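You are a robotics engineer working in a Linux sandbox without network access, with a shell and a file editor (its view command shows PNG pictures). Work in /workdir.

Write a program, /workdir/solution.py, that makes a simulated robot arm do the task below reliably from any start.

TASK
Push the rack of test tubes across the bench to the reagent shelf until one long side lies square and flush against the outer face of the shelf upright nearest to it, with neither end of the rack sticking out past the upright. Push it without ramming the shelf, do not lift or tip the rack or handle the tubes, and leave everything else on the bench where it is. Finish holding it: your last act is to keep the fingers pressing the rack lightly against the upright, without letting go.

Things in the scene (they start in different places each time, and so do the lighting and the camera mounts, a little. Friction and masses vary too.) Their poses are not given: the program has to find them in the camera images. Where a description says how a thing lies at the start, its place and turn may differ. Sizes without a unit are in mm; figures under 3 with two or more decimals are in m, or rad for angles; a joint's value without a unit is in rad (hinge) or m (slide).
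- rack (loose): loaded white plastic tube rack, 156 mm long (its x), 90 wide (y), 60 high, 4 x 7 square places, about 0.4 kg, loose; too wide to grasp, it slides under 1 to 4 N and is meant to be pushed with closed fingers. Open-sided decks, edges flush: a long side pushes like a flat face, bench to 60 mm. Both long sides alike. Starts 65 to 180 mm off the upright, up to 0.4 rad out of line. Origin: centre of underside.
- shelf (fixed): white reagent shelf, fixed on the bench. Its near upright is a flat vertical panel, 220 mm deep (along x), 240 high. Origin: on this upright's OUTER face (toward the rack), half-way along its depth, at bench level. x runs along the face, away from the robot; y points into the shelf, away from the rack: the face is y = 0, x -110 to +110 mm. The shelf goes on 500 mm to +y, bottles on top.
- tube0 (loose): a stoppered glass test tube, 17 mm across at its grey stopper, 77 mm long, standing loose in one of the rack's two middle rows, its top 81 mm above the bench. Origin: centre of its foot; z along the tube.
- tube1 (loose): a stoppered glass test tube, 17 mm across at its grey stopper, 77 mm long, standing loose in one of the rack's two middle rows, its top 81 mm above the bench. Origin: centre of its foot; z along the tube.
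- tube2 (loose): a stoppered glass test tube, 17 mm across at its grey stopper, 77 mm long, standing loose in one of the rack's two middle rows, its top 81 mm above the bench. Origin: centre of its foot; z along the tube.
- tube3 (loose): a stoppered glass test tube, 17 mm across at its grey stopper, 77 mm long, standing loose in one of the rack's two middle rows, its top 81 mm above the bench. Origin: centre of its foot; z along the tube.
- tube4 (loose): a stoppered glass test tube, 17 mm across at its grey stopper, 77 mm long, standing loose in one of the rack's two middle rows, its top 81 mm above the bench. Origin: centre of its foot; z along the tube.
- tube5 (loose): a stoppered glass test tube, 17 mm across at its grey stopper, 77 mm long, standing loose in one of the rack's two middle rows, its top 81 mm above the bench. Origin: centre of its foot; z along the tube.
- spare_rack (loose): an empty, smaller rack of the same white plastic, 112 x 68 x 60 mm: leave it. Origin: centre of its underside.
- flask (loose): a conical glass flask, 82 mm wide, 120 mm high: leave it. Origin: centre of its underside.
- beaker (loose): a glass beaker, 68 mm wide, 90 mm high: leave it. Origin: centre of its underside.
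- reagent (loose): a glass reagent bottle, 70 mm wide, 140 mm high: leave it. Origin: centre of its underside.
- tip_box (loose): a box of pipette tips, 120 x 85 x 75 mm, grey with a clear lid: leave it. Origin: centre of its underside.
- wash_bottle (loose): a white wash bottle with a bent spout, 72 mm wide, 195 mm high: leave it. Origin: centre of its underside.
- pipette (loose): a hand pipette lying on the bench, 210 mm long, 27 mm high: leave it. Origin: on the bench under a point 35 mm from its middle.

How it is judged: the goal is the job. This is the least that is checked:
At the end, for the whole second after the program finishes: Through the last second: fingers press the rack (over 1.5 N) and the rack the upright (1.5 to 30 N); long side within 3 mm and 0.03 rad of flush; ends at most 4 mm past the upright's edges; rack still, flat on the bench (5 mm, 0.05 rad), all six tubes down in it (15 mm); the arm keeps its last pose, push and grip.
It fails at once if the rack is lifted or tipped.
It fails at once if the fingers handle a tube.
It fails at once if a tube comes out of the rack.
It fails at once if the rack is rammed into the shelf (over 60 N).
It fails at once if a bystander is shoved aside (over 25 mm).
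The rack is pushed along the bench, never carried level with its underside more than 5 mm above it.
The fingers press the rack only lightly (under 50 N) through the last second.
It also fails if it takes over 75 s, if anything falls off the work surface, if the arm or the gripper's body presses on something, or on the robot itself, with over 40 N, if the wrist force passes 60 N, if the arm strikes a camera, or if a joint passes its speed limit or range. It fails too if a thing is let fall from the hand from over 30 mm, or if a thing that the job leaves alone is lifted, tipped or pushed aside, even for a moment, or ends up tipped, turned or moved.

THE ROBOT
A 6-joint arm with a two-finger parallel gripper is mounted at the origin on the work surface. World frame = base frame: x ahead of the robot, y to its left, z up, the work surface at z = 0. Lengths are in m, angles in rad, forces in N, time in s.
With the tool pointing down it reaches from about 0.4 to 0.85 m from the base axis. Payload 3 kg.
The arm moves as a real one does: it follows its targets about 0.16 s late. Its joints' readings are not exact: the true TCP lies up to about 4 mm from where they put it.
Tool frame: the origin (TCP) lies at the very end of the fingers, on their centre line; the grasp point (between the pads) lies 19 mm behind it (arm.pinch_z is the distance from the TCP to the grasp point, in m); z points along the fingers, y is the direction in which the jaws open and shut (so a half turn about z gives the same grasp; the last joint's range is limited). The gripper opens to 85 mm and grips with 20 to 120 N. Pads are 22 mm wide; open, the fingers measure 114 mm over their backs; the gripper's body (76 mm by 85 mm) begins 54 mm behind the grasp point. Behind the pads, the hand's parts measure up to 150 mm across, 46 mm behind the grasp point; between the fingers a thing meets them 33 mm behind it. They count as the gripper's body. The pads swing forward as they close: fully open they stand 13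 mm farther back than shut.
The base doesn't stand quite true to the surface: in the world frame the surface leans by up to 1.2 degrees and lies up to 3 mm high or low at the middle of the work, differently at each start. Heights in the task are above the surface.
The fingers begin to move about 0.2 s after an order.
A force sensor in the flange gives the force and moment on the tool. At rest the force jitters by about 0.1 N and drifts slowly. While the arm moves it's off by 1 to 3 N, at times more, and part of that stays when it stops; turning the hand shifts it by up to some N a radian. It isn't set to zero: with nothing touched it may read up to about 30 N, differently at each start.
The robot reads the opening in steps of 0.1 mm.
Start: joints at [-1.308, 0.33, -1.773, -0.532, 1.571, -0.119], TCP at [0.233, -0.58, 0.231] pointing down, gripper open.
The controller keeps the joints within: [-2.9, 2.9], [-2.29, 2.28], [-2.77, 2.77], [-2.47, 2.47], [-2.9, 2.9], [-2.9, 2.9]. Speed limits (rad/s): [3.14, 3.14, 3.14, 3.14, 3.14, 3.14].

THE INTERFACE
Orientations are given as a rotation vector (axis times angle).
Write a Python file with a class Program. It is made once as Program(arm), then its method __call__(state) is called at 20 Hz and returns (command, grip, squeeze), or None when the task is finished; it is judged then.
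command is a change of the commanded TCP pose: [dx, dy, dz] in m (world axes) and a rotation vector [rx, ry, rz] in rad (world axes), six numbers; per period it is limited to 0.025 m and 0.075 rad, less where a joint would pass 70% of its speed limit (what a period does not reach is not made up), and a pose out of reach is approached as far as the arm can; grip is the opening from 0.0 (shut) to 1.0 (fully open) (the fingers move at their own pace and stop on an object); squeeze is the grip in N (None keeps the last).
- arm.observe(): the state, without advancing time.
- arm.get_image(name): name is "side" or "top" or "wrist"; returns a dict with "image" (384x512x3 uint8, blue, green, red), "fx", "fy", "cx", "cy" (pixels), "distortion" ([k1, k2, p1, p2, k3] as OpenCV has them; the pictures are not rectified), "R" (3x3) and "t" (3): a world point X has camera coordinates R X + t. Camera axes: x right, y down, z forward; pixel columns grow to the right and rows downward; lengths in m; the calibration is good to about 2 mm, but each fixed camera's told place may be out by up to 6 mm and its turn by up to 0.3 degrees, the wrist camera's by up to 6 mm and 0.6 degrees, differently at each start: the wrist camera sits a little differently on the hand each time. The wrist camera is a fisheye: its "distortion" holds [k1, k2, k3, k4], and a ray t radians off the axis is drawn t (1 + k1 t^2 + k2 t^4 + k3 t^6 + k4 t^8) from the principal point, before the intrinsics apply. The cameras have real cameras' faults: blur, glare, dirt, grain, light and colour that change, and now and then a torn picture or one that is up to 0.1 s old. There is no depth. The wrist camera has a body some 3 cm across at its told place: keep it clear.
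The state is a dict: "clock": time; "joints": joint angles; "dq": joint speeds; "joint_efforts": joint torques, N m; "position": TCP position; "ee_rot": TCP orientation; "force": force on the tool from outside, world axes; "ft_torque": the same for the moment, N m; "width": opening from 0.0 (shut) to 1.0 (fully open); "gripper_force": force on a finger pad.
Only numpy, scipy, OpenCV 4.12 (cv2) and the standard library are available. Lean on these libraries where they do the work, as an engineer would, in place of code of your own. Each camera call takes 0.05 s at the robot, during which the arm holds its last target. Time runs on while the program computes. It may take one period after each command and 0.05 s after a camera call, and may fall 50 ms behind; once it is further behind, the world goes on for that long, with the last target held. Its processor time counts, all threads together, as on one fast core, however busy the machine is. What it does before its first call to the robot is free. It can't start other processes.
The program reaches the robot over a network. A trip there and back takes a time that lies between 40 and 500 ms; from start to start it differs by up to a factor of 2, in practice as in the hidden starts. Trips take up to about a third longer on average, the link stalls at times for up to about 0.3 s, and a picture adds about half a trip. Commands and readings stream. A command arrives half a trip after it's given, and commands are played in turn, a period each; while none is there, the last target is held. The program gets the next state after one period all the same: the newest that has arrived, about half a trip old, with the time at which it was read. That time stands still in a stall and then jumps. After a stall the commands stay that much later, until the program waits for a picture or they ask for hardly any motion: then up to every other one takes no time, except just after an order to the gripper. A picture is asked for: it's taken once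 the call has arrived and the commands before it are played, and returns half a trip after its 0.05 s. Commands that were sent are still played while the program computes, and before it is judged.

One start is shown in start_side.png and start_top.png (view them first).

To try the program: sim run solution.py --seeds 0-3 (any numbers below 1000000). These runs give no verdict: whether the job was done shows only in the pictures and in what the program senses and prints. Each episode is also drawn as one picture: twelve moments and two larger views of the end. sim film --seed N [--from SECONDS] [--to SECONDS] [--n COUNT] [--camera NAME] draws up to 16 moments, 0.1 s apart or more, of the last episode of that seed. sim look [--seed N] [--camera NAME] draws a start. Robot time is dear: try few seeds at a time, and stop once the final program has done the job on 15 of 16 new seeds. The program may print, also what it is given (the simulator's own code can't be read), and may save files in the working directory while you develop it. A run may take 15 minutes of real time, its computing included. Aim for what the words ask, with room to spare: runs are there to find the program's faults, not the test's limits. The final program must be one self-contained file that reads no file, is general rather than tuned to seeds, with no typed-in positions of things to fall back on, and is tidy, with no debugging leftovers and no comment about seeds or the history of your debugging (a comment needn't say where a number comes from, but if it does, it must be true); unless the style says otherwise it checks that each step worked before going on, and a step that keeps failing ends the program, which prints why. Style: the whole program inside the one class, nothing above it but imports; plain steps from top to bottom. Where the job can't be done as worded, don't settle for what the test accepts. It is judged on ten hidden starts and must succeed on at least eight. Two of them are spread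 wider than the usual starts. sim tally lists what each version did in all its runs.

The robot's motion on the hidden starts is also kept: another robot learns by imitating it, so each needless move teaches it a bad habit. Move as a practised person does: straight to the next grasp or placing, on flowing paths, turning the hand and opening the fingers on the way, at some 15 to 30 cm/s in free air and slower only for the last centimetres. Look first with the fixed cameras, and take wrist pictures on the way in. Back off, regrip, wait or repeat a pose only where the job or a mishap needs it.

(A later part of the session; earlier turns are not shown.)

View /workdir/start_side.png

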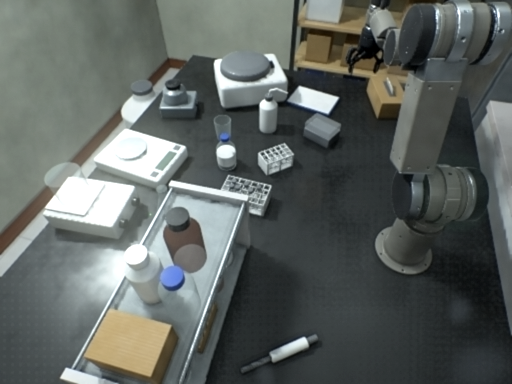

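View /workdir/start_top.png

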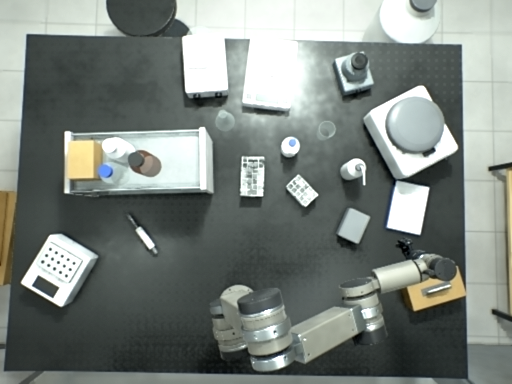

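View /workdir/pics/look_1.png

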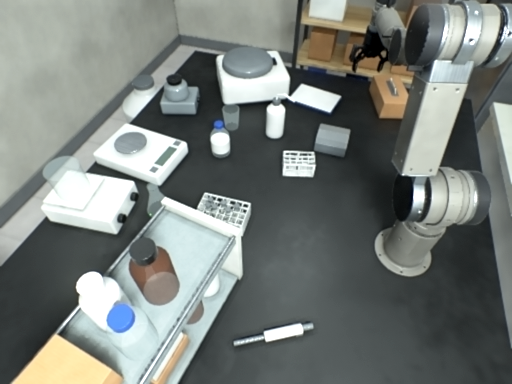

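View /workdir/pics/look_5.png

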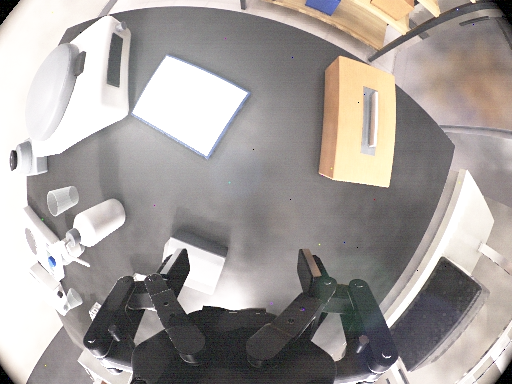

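```bash
cd /workdir; mkdir -p looks; for s in 0 1 2 3 4 5 6 7 8 9 10 11; do p=$(sim look --seed $s --camera top | awk '{print $2}'); mv $p looks/top_$s.png; done
python3 -c "
import cv2,numpy as np
im=[cv2.imread(f'looks/top_{s}.png') for s in range(12)]
print(im[0].shape)
cv2.imwrite('m.png',np.vstack([np.hstack(im[i*3:i*3+3]) for i in range(4)]))"
```

View /workdir/m.png

```text
(384, 512, 3)
```

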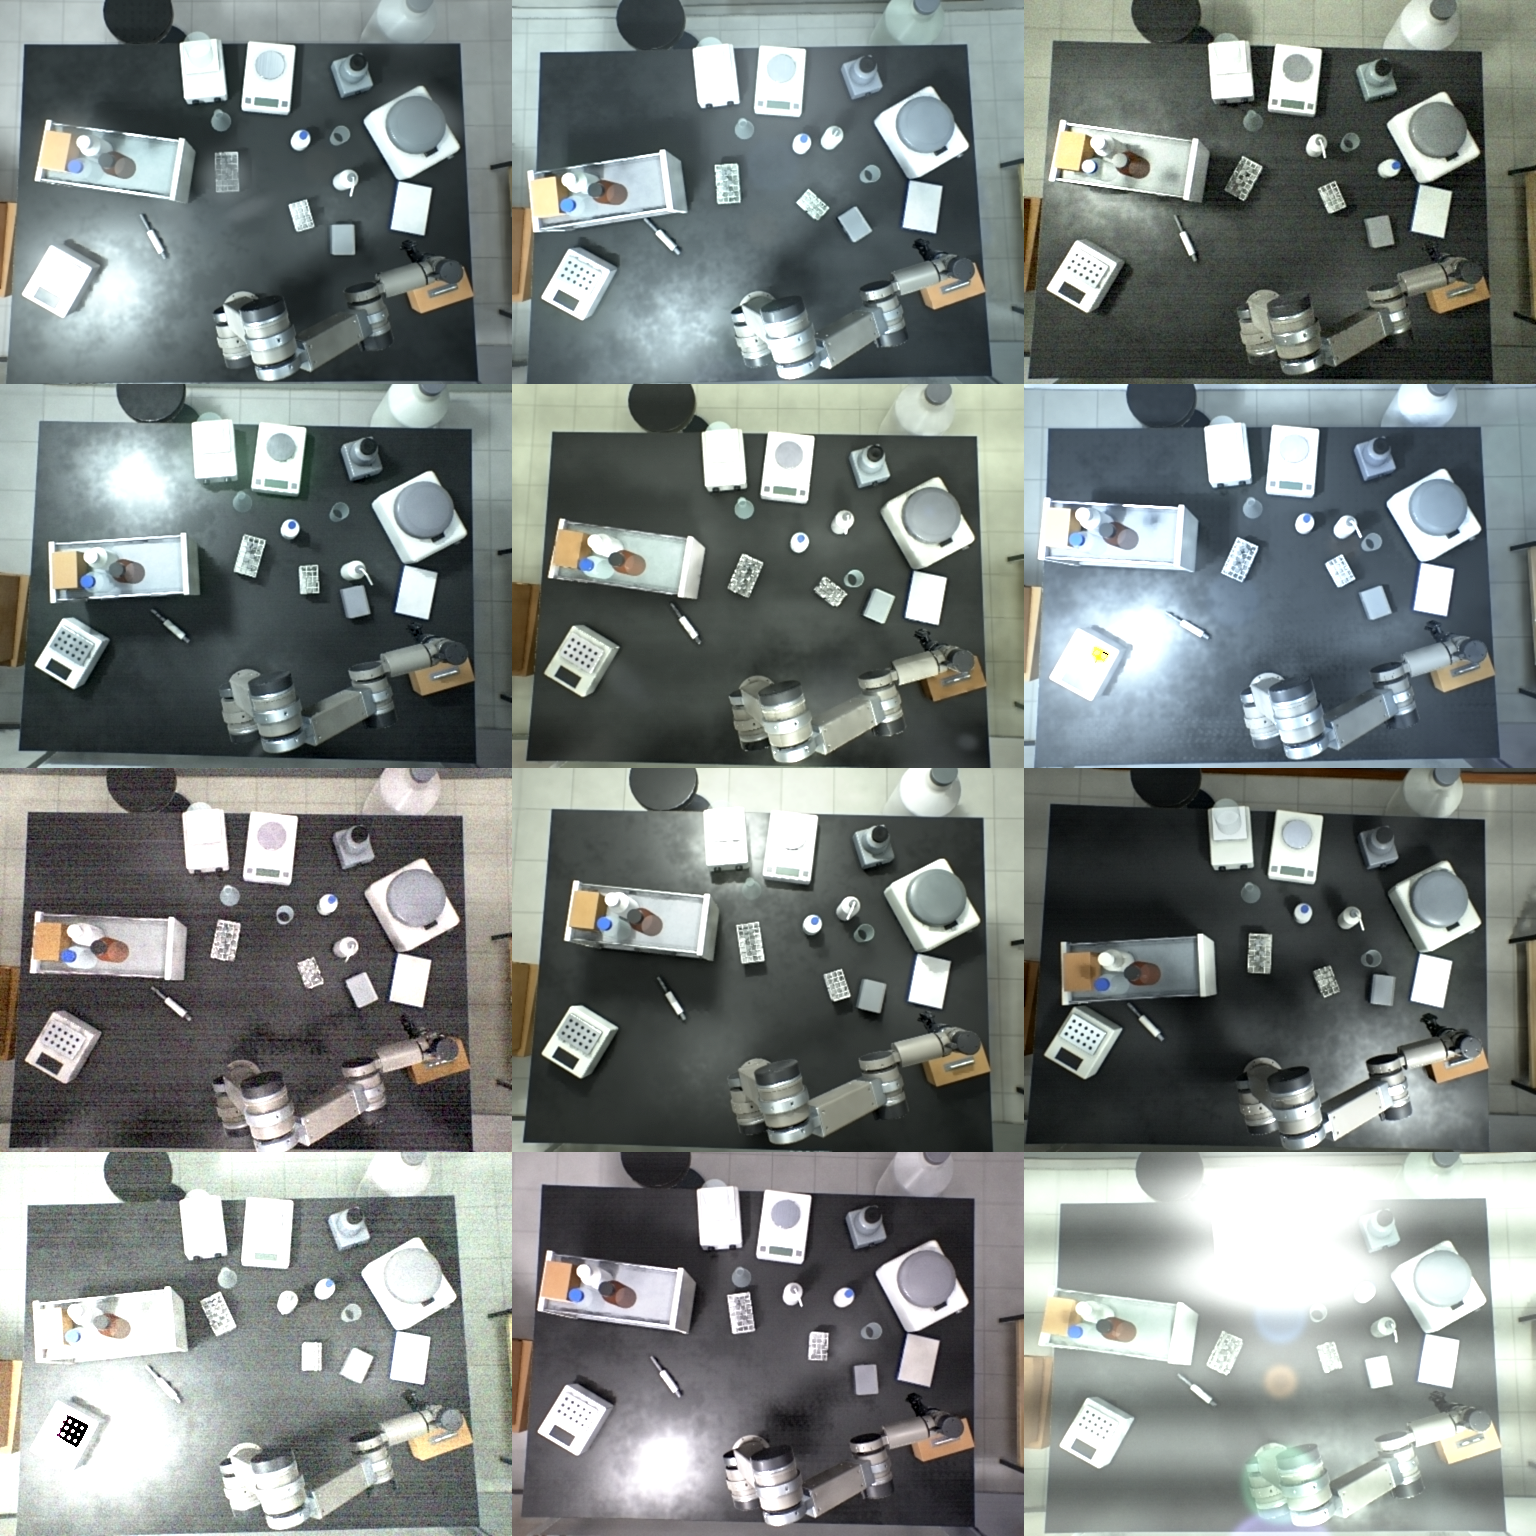

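```bash
cd /workdir; mkdir -p data; cat > cap.py <<'E'
import numpy as np, pickle, time, os
class Program:
    def __init__(s, arm):
        s.arm=arm
    def __call__(s, st):
        d={'state':st,'ims':[]}
        for n in ['top','side','top','side','wrist']:
            im=s.arm.get_image(n); d['ims'].append((n,im)); print(n,s.arm.observe()['clock'])
        k=len([f for f in os.listdir('/workdir/data') if f.startswith('cap')])
        pickle.dump(d,open('/workdir/data/cap_%d_%d.pkl'%(time.time()*1000,os.getpid()),'wb'))
        print(st, [a for a in dir(s.arm) if a[0]!='_'], s.arm.pinch_z)
        for n,im in d['ims'][2:]: print(n,{k:v for k,v in im.items() if k!='image'})
        return None
E
time sim run cap.py --seeds 0; ls data pics
```

```text
seed 0: ran (1.96 s)
  peaks (forces smoothed over 0.04 s; joint_speed as a share of its limit): {'wrist_N': 0.01, 'joint_speed': 0.0}
  printed:
    top 0.1083
    side 0.2417
    top 0.3667
    side 0.5
    wrist 0.6333
    {'clock': 0.0, 'joints': array([-1.30793633,  0.33037065, -1.77323819, -0.53166196,  1.57080014,
           -0.11906119]), 'dq': array([ 0.00070877, -0.00013732, -0.00127035, -0.00104785, -0.00085697,
           -0.00012239]), 'joint_efforts': array([-1.72275307e-01, -3.70565436e+01,  2.31162734e+01, -5.64961583e+00,
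           -1.85411030e-03,  1.37339812e-03]), 'position': array([ 0.23283742, -0.57976762,  0.23075694]), 'ee_rot': array([-2.60206872e+00,  1.75900313e+00,  1.36219180e-03]), 'force': array([  4.43061646,   8.16058803, -13.64633515]), 'ft_torque': array([ 0.26586908, -0.020853  ,  0.07523698]), 'gripper_force': 0.0, 'width': 1.0006440281030444} ['PlanningError', 'get_image', 'observe', 'pinch_z'] 0.0187
    top {'fx': 351.8186666666667, 'fy': 351.8186666666667, 'cx': 255.5, 'cy': 191.5, 'distortion': array([-0.05,  0.06,  0.  ,  0.  ,  0.  ]), 'R': array([[-0.00735549, -0.99992555, -0.00973583],
           [-0.99704767,  0.00807779, -0.07635894],
           [ 0.0764319 ,  0.00914543, -0.99703286]]), 't': array([-0.04910495,  0.4952705 ,  1.43159517])}
    side {'fx': 338.62399999999997, 'fy': 338.62399999999997, 'cx': 255.5, 'cy': 191.5, 'distortion': array([-0.05,  0.06,  0.  ,  0.  ,  0.  ]), 'R': array([[-0.95080688, -0.30960121,  0.01064763],
           [-0.24629034,  0.7346331 , -0.63218294],
           [ 0.1879025 , -0.6037063 , -0.77474599]]), 't': array([0.45265227, 0.18344803, 1.04695079])}
    wrist {'fx': 198.1568, 'fy': 198.27200000000002, 'cx': 257.85200000000003, 'cy': 208.1464, 'distortion': array([-0.02382,  0.00268, -0.0012 , -0.0003 ]), 'R': array([[-9.27197358e-01, -3.74572919e-01,  4.33671865e-04],
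           [-3.56177840e-01,  8.82020368e-01,  3.08508374e-01],
           [-1.15941390e-01,  2.85893685e-01, -9.51221528e-01]]), 't': array([-0.01537308,  0.55390778,  0.57127464])}
1 run
data:
cap_1799214949886_1900.pkl

pics:
look_1.png
look_2.png
look_3.png
look_4.png
look_5.png

real	0m12.765s
user	0m0.036s
sys	0m0.008s
```

```bash
cd /workdir; sed -i '/print(st,/d;/for n,im in d/d' cap.py; sed -i "s/; print(n,s.arm.observe()\['clock'\])/; d.setdefault('t',[]).append(s.arm.observe()['clock'])/" cap.py; mv data/cap_* data/s0.pkl; for s in 1 2 3 4 5 6 7 8 9 10 11; do sim run cap.py --seeds $s | head -1; mv data/cap_* data/s$s.pkl; done
python3 -c "
import pickle,numpy as np,cv2
from scipy.spatial.transform import Rotation as Ro
np.set_printoptions(precision=4,suppress=True)
for s in range(12):
    d=pickle.load(open(f'data/s{s}.pkl','rb'))
    st=d['state'];Rt=Ro.from_rotvec(st['ee_rot']).as_matrix()
    print(s,d.get('t'))
    for n,im in d['ims'][2:]:
        c=-im['R'].T@im['t']
        if n=='wrist': print(n,Rt.T@(c-st['position']),Ro.from_matrix(Rt.T@im['R'].T).as_rotvec(), im['fx'])
        else: print(n,c,im['fx'])
print(Rt,Rt.T@im['R'].T)
"
```

```text
seed 1: ran (2.03 s)
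seed 2: ran (1.94 s)
seed 3: ran (1.96 s)
seed 4: ran (2.02 s)
seed 5: ran (1.95 s)
seed 6: ran (1.92 s)
seed 7: ran (2.13 s)
seed 8: ran (2.07 s)
seed 9: ran (2.03 s)
seed 10: ran (2.0 s)
seed 11: ran (2.01 s)
0 None
top [ 0.384  -0.0662  1.4647] 351.8186666666667
side [0.2788 0.6374 0.9223] 338.62399999999997
wrist [ 0.0782  0.0138 -0.1419] [-0.2459 -0.2445  1.5549] 198.1568
1 [0.1167, 0.2667, 0.4083, 0.5583, 0.7]
top [ 0.3897 -0.038   1.4855] 351.8186666666667
side [0.2931 0.6633 0.9298] 338.62399999999997
wrist [ 0.0782  0.0138 -0.1419] [-0.2459 -0.2444  1.5549] 198.1568
2 [0.1, 0.2333, 0.3583, 0.4833, 0.6167]
top [ 0.3711 -0.0438  1.4899] 351.8186666666667
side [0.2714 0.6522 0.958 ] 338.62399999999997
wrist [ 0.0782  0.0138 -0.1419] [-0.2458 -0.2445  1.5549] 198.1568
3 [0.1083, 0.2333, 0.3667, 0.4917, 0.6333]
top [ 0.3609 -0.0477  1.4849] 351.8186666666667
side [0.24   0.6663 0.9096] 338.62399999999997
wrist [ 0.0782  0.0138 -0.1419] [-0.2459 -0.2444  1.5549] 198.1568
4 [0.1167, 0.2667, 0.4083, 0.5583, 0.7]
top [ 0.3852 -0.0467  1.4892] 351.8186666666667
side [0.3041 0.6374 0.9445] 338.62399999999997
wrist [ 0.0782  0.0138 -0.1419] [-0.2458 -0.2444  1.5549] 198.1568
5 [0.1, 0.2333, 0.3667, 0.4917, 0.625]
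top [ 0.3774 -0.0537  1.4728] 351.8186666666667
side [0.2604 0.6437 0.9425] 338.62399999999997
wrist [ 0.0782  0.0138 -0.1419] [-0.2459 -0.2445  1.555 ] 198.1568
6 [0.1, 0.225, 0.35, 0.4667, 0.5917]
top [ 0.4248 -0.0595  1.4793] 351.8186666666667
side [0.292  0.6465 0.9331] 338.62399999999997
wrist [ 0.0782  0.0137 -0.1419] [-0.2458 -0.2445  1.5548] 198.1568
7 [0.125, 0.3, 0.4583, 0.6333, 0.7917]
top [ 0.3505 -0.0723  1.4665] 351.8186666666667
side [0.252  0.6288 0.9419] 338.62399999999997
wrist [ 0.0782  0.0138 -0.1419] [-0.2459 -0.2445  1.5549] 198.1568
8 [0.125, 0.2833, 0.4333, 0.5833, 0.7333]
top [ 0.4067 -0.0287  1.4806] 351.8186666666667
side [0.2987 0.6516 0.9513] 338.62399999999997
wrist [ 0.0782  0.0138 -0.1419] [-0.2458 -0.2444  1.5549] 198.1568
9 [0.1167, 0.2583, 0.4083, 0.5583, 0.7]
top [ 0.3964 -0.0294  1.4884] 351.8186666666667
side [0.3042 0.6708 0.9313] 338.62399999999997
wrist [ 0.0782  0.0138 -0.1419] [-0.2458 -0.2445  1.5549] 198.1568
10 [0.1083, 0.2583, 0.3917, 0.5333, 0.675]
top [ 0.4232 -0.0585  1.4948] 351.8186666666667
side [0.3064 0.6607 0.9589] 338.62399999999997
wrist [ 0.0782  0.0138 -0.1419] [-0.2458 -0.2444  1.555 ] 198.1568
11 [0.1167, 0.25, 0.3833, 0.5417, 0.6833]
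top [ 0.3614 -0.0377  1.4902] 351.8186666666667
side [0.2779 0.6518 0.9456] 338.62399999999997
wrist [ 0.0782  0.0138 -0.1419] [-0.2459 -0.2444  1.5549] 198.1568
[[ 0.3727 -0.928  -0.0003]
 [-0.928  -0.3727  0.0011]
 [-0.0012 -0.0002 -1.    ]] [[ 0.0021 -0.9516 -0.3074]
 [ 1.      0.0018  0.0012]
 [-0.0006 -0.3074  0.9516]]
```

```bash
cd /workdir; cat > u.py <<'E'
import pickle,numpy as np,cv2
np.set_printoptions(precision=4,suppress=True)
def load(s): return pickle.load(open(f'data/s{s}.pkl','rb'))
def proj(im,P,fish=False):
    P=np.asarray(P,float); Q=P@im['R'].T+im['t']; k=im['distortion']
    if len(k)==4:
        r=np.hypot(Q[...,0],Q[...,1]); t=np.arctan2(r,Q[...,2]); s=t*(1+k[0]*t**2+k[1]*t**4+k[2]*t**6+k[3]*t**8)/np.maximum(r,1e-9)
        x,y=Q[...,0]*s,Q[...,1]*s
    else:
        x,y=Q[...,0]/Q[...,2],Q[...,1]/Q[...,2]; r2=x*x+y*y; s=1+k[0]*r2+k[1]*r2**2+k[4]*r2**3; x,y=x*s,y*s
    return np.stack([im['fx']*x+im['cx'],im['fy']*y+im['cy']],-1)
def ortho(im,z,xr,yr,res):
    xs=np.arange(xr[1],xr[0],-res); ys=np.arange(yr[1],yr[0],-res)
    X,Y=np.meshgrid(xs,ys,indexing='ij'); uv=proj(im,np.stack([X,Y,X*0+z],-1)).astype('f4')
    return cv2.remap(im['image'],uv[...,0],uv[...,1],cv2.INTER_CUBIC)
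def mont(ims,n):
    ims=list(ims)
    while len(ims)%n: ims.append(ims[0]*0)
    return np.vstack([np.hstack(ims[i:i+n]) for i in range(0,len(ims),n)])
E
python3 -c "
from u import *
D=[load(s) for s in range(12)]
cv2.imwrite('m.png',mont([d['ims'][1][1]['image'] for d in D],3))
cv2.imwrite('m2.png',mont([ortho(d['ims'][0][1],.06,(.3,.85),(-.4,.4),.0015) for d in D],3))
"
```

View /workdir/m.png

View /workdir/m2.png

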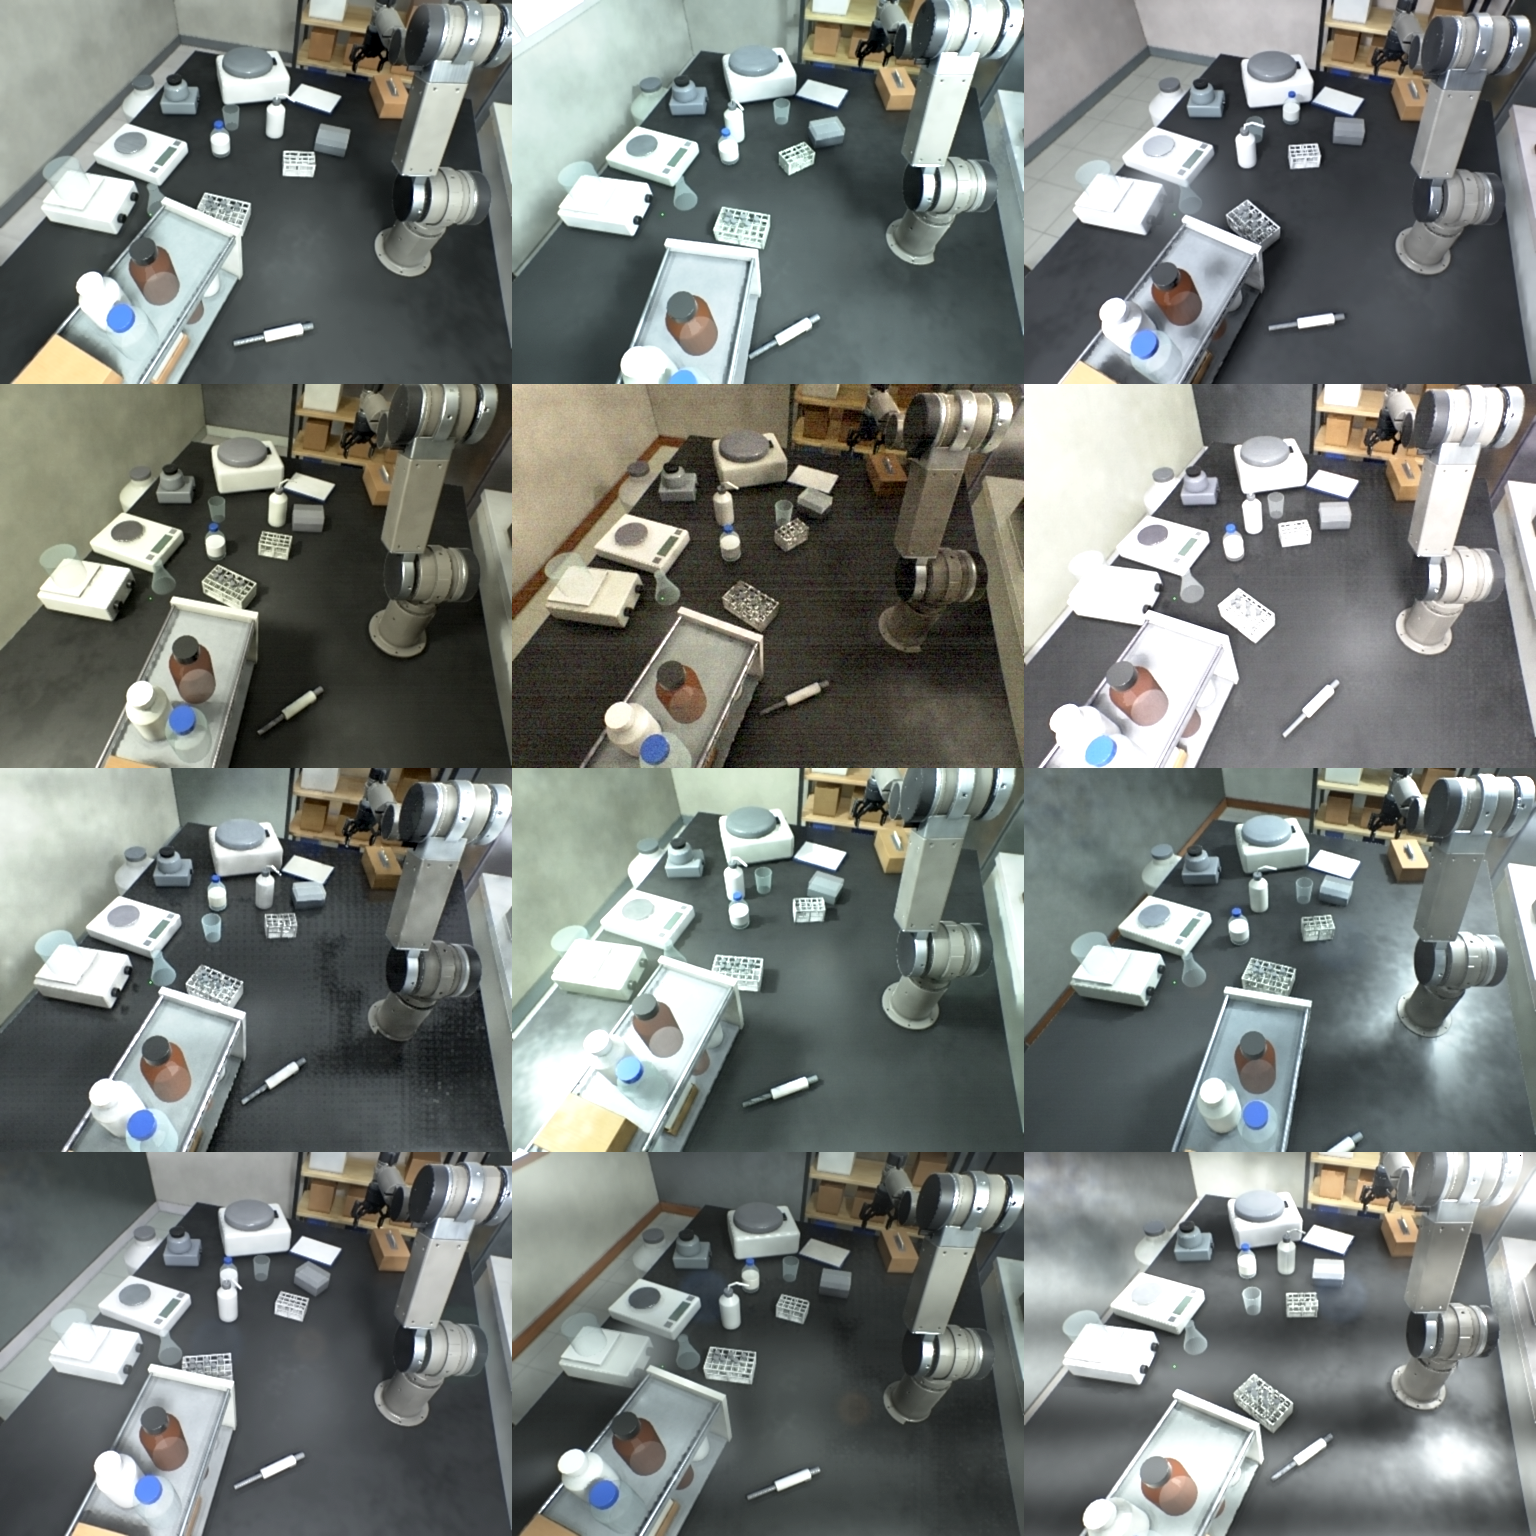

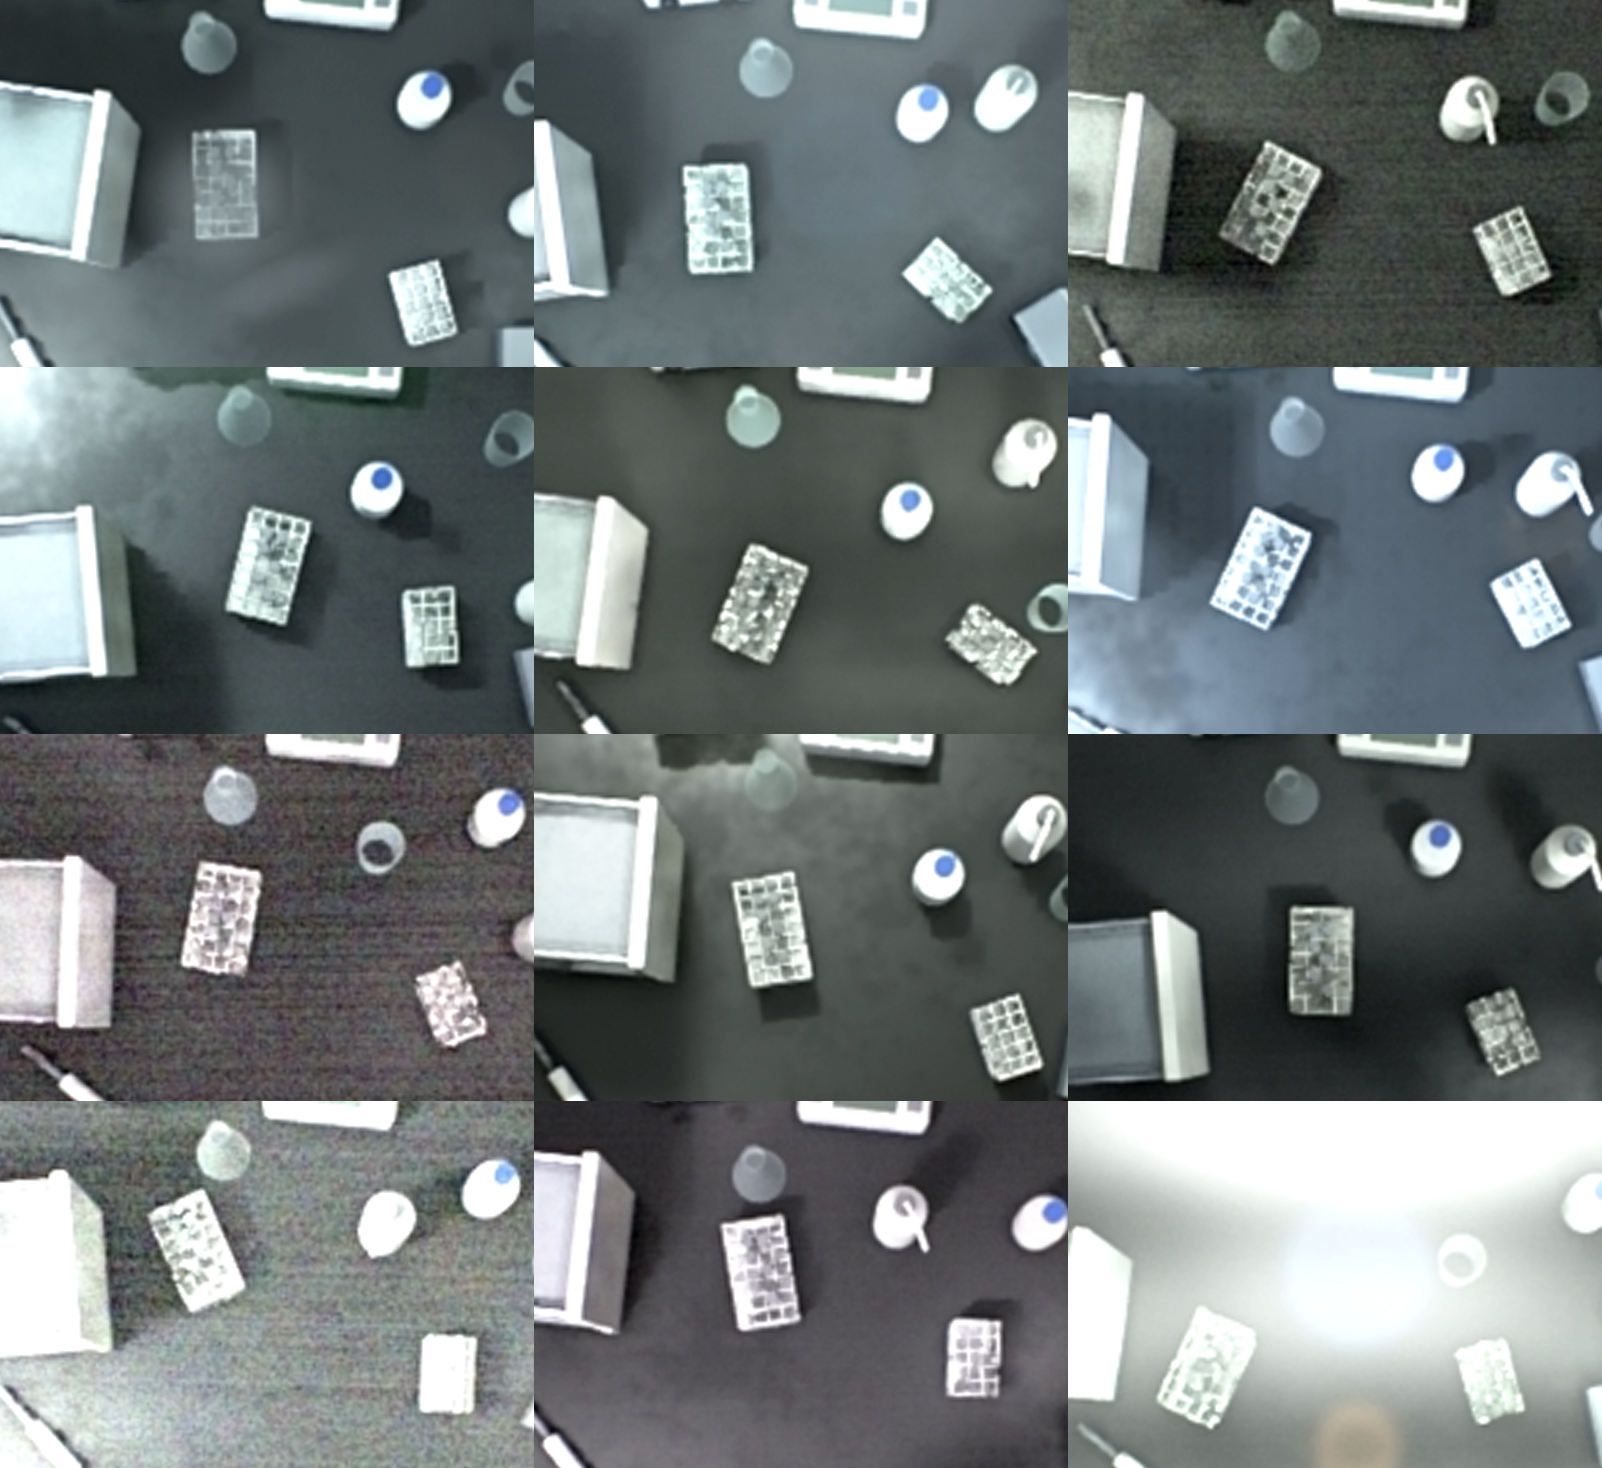

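```bash
cd /workdir; python3 -c "
from u import *
D=[load(s) for s in (1,3,8,10)]
cv2.imwrite('m.png',mont([ortho(d['ims'][c][1],.24,(.35,.8),(.05,.85),.001) for d in D for c in (0,1)],2))
"
```

View /workdir/m.png

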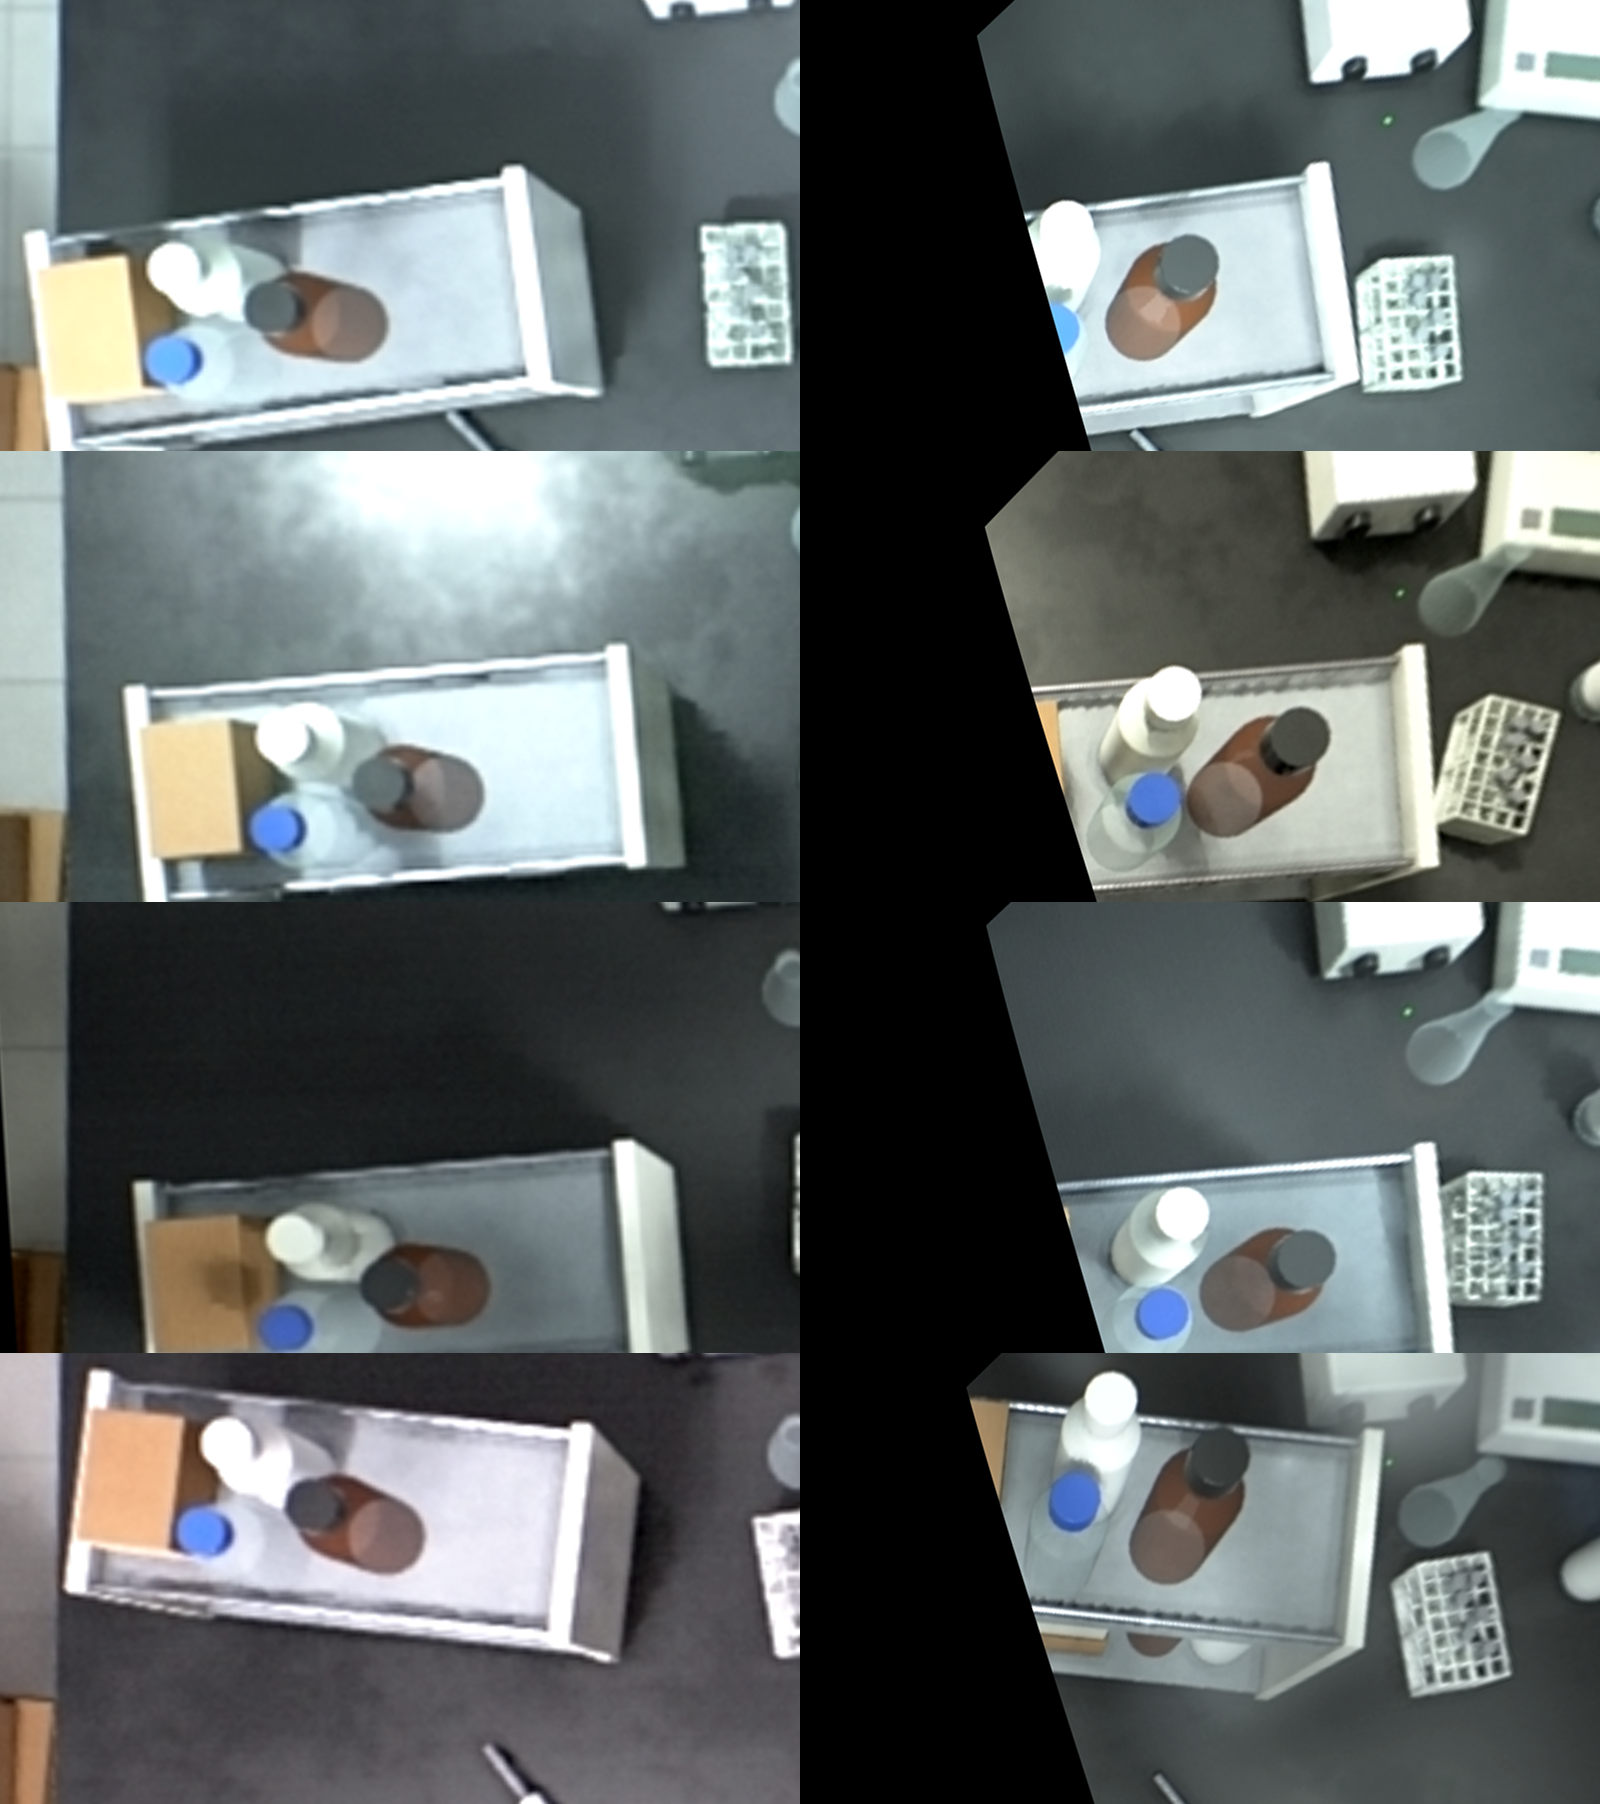

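```bash
cd /workdir; cat > det.py <<'E'
from u import *
import time
def edge(a,b,n,count):
    f=(np.arange(count)[:,None]+.5)/count
    return np.hstack([np.array(a)+(np.array(b)-np.array(a))*f,np.tile(n,(count,1))])
def shelf_model(cam):
    H=.24;w=.11
    e=[edge((-w,.02,H),(w,.02,H),(0,-1,0),6),edge((-w,0,H),(w,0,H),(0,1,0),4 if cam=='top' else 10)]
    for s in(-1,1):
        e+=[edge((s*.106,.03,.225),(s*.106,.25,.225),(-s,0,0),4),edge((s*w,0,H),(s*w,.02,H),(-s,0,0),2)]
        if cam=='top': e+=[edge((s*w,0,0),(s*w,0,H),(-s,0,0),4)]
    if cam=='top': e+=[edge((-w,0,0),(w,0,0),(0,1,0),10)]
    else: e+=[edge((-w,0,0),(-w,0,H),(0,1,0),4)]
    return np.vstack(e)
def rack_model(cam):
    a,b,h=.078,.045,.06
    e=[]
    for s in(-1,1):
        z=0 if (cam=='side' and s>0) else h
        e+=[edge((-a,s*b,z),(a,s*b,z),(0,-s,0),8)]
        z=0 if s<0 else h
        e+=[edge((s*a,-b,z),(s*a,b,z),(-s,0,0),6)]
    return np.vstack(e)
def prep(im,blur):
    g=cv2.cvtColor(im['image'],cv2.COLOR_BGR2GRAY).astype('f4')
    return cv2.GaussianBlur(g,(0,0),blur)
def score(im,g,model,poses,d,soft=12):
    c,s=np.cos(poses[:,2:3]),np.sin(poses[:,2:3])
    v=[]
    R=im['R'].astype('f4');t=im['t'].astype('f4');im2=dict(im,R=R,t=t)
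    for sg in(1,-1):
        p=(model[:,:3]+sg*d*model[:,3:]).astype('f4')
        X=poses[:,0:1]+c*p[:,0]-s*p[:,1];Y=poses[:,1:2]+s*p[:,0]+c*p[:,1]
        uv=proj(im,np.stack([X,Y,X*0+p[:,2]],-1)).astype('f4')
        v.append(np.vstack([cv2.remap(g,uv[i:i+30000],None,cv2.INTER_LINEAR,borderMode=cv2.BORDER_REPLICATE) for i in range(0,len(uv),30000)]))
    df=v[0]-v[1]
    return (df/(abs(df)+soft)).mean(1)
def grid(c,half,step):
    ax=[ci+np.arange(-round(h/s),round(h/s)+1)*s for ci,h,s in zip(c,half,step)]
    return np.stack(np.meshgrid(*ax,indexing='ij'),-1).reshape(-1,3).astype('f4')
def draw(img,im,model,pose,col):
    c,s=np.cos(pose[2]),np.sin(pose[2]);p=model[:,:3]
    uv=proj(im,np.stack([pose[0]+c*p[:,0]-s*p[:,1],pose[1]+s*p[:,0]+c*p[:,1],p[:,2]],-1))
    for q in uv: cv2.circle(img,tuple(int(round(x)) for x in (q*2+.5)),2,col,-1)
if __name__=='__main__':
  out=[]
  for sd in range(12):
    d=load(sd);res={}
    for cam,im in d['ims'][:2]:
        P=grid((.6,.25,0),(.2,.25,.45),(.01,.01,.06)); m=shelf_model(cam)
        sc=score(im,prep(im,1.3),m,P,.008);p=P[sc.argmax()];s0=sc.max()
        oth=sc[np.hypot(*(P[:,:2]-p[:2]).T)>.04].max()
        P=grid(p,(.012,.012,.06),(.002,.002,.01));sc=score(im,prep(im,.6),m,P,.003,30);p=P[sc.argmax()]
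        P=grid((.6,.05,0),(.2,.25,.7),(.008,.008,.1)); m2=rack_model(cam)
        sc=score(im,prep(im,1.3),m2,P,.008);r=P[sc.argmax()];s1=sc.max()
        oth1=sc[np.hypot(*(P[:,:2]-r[:2]).T)>.04].max()
        P=grid(r,(.012,.012,.12),(.002,.002,.02));sc=score(im,prep(im,.6),m2,P,.003,30);r=P[sc.argmax()]
        c,s=np.cos(p[2]),np.sin(p[2]);dx=r[:2]-p[:2]
        print(sd,cam.ljust(4),p,'%.2f %.2f'%(s0,oth),r,'%.2f %.2f'%(s1,oth1),'rel',np.array([c*dx[0]+s*dx[1],-s*dx[0]+c*dx[1],r[2]-p[2]]))
        img=cv2.resize(im['image'],None,fx=2,fy=2);draw(img,im,m,p,(0,0,255));draw(img,im,m2,r,(0,255,0))
        out.append(img[200:460,200:600] if cam=='top' else img[360:620,220:620])
  cv2.imwrite('m.png',mont(out,4))
E
python3 det.py
```

View /workdir/m.png

```text
0 top  [ 0.558  0.216 -0.16 ] 0.74 0.62 [0.576 0.064 0.04 ] 0.79 0.55 rel [ 0.042  -0.1472  0.2   ]
0 side [ 0.554  0.21  -0.16 ] 0.70 0.51 [0.566 0.062 0.02 ] 0.84 0.53 rel [ 0.0354 -0.1442  0.18  ]
1 top  [0.52  0.314 0.11 ] 0.82 0.56 [0.524 0.124 0.06 ] 0.88 0.48 rel [-0.0169 -0.1893 -0.05  ]
1 side [0.528 0.306 0.12 ] 0.79 0.55 [0.53  0.116 0.08 ] 0.88 0.57 rel [-0.0208 -0.1889 -0.04  ]
2 top  [ 0.554  0.262 -0.14 ] 0.83 0.58 [ 0.546  0.098 -0.48 ] 0.86 0.59 rel [ 0.015  -0.1635 -0.34  ]
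2 side [ 0.556  0.26  -0.14 ] 0.84 0.45 [ 0.548  0.1   -0.5  ] 0.60 0.54 rel [ 0.0144 -0.1596 -0.36  ]
3 top  [0.496 0.216 0.08 ] 0.66 0.61 [ 0.556 -0.002 -0.24 ] 0.89 0.50 rel [ 0.0424 -0.2221 -0.32  ]
3 side [0.496 0.22  0.07 ] 0.76 0.46 [ 0.556 -0.    -0.26 ] 0.74 0.61 rel [ 0.0445 -0.2237 -0.33  ]
4 top  [ 0.51   0.254 -0.13 ] 0.85 0.63 [ 0.496  0.062 -0.4  ] 0.88 0.58 rel [ 0.011  -0.1922 -0.27  ]
4 side [ 0.508  0.25  -0.13 ] 0.86 0.53 [ 0.496  0.056 -0.38 ] 0.82 0.60 rel [ 0.0133 -0.1939 -0.25  ]
5 top  [ 0.612  0.3   -0.09 ] 0.72 0.54 [ 0.548  0.11  -0.44 ] 0.86 0.57 rel [-0.0467 -0.195  -0.35  ]
5 side [ 0.618  0.294 -0.08 ] 0.66 0.37 [ 0.55   0.112 -0.42 ] 0.91 0.55 rel [-0.0532 -0.1869 -0.34  ]
6 top  [ 0.524  0.242 -0.04 ] 0.87 0.59 [ 0.574  0.068 -0.18 ] 0.90 0.58 rel [ 0.0569 -0.1719 -0.14  ]
6 side [ 0.528  0.244 -0.04 ] 0.79 0.48 [ 0.584  0.09  -0.08 ] 0.70 0.64 rel [ 0.0621 -0.1516 -0.04  ]
7 top  [ 0.592  0.192 -0.09 ] 0.78 0.59 [0.56  0.044 0.18 ] 0.89 0.49 rel [-0.0186 -0.1503  0.27  ]
7 side [ 0.596  0.188 -0.1  ] 0.74 0.49 [0.56  0.042 0.14 ] 0.79 0.48 rel [-0.0212 -0.1489  0.24  ]
8 top  [0.452 0.208 0.08 ] 0.88 0.66 [ 0.51   0.022 -0.02 ] 0.88 0.50 rel [ 0.043 -0.19  -0.1  ]
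8 side [0.448 0.206 0.07 ] 0.72 0.55 [0.51  0.038 0.08 ] 0.70 0.56 rel [ 0.0501 -0.1719  0.01  ]
9 top  [0.586 0.25  0.05 ] 0.66 0.44 [0.628 0.108 0.4  ] 0.89 0.57 rel [ 0.0349 -0.1439  0.35  ]
9 side [0.582 0.264 0.09 ] 0.72 0.50 [0.616 0.116 0.42 ] 0.72 0.53 rel [ 0.0206 -0.1505  0.33  ]
10 top  [ 0.614  0.272 -0.12 ] 0.84 0.60 [0.594 0.06  0.16 ] 0.90 0.51 rel [ 0.0055 -0.2129  0.28  ]
10 side [ 0.616  0.276 -0.11 ] 0.77 0.52 [0.592 0.068 0.18 ] 0.89 0.48 rel [-0.001  -0.2094  0.29  ]
11 top  [ 0.512  0.334 -0.13 ] 0.69 0.46 [ 0.448  0.196 -0.42 ] 0.75 0.38 rel [-0.0456 -0.1451 -0.29  ]
11 side [ 0.524  0.336 -0.14 ] 0.82 0.47 [ 0.462  0.196 -0.44 ] 0.84 0.46 rel [-0.0419 -0.1473 -0.3   ]
```

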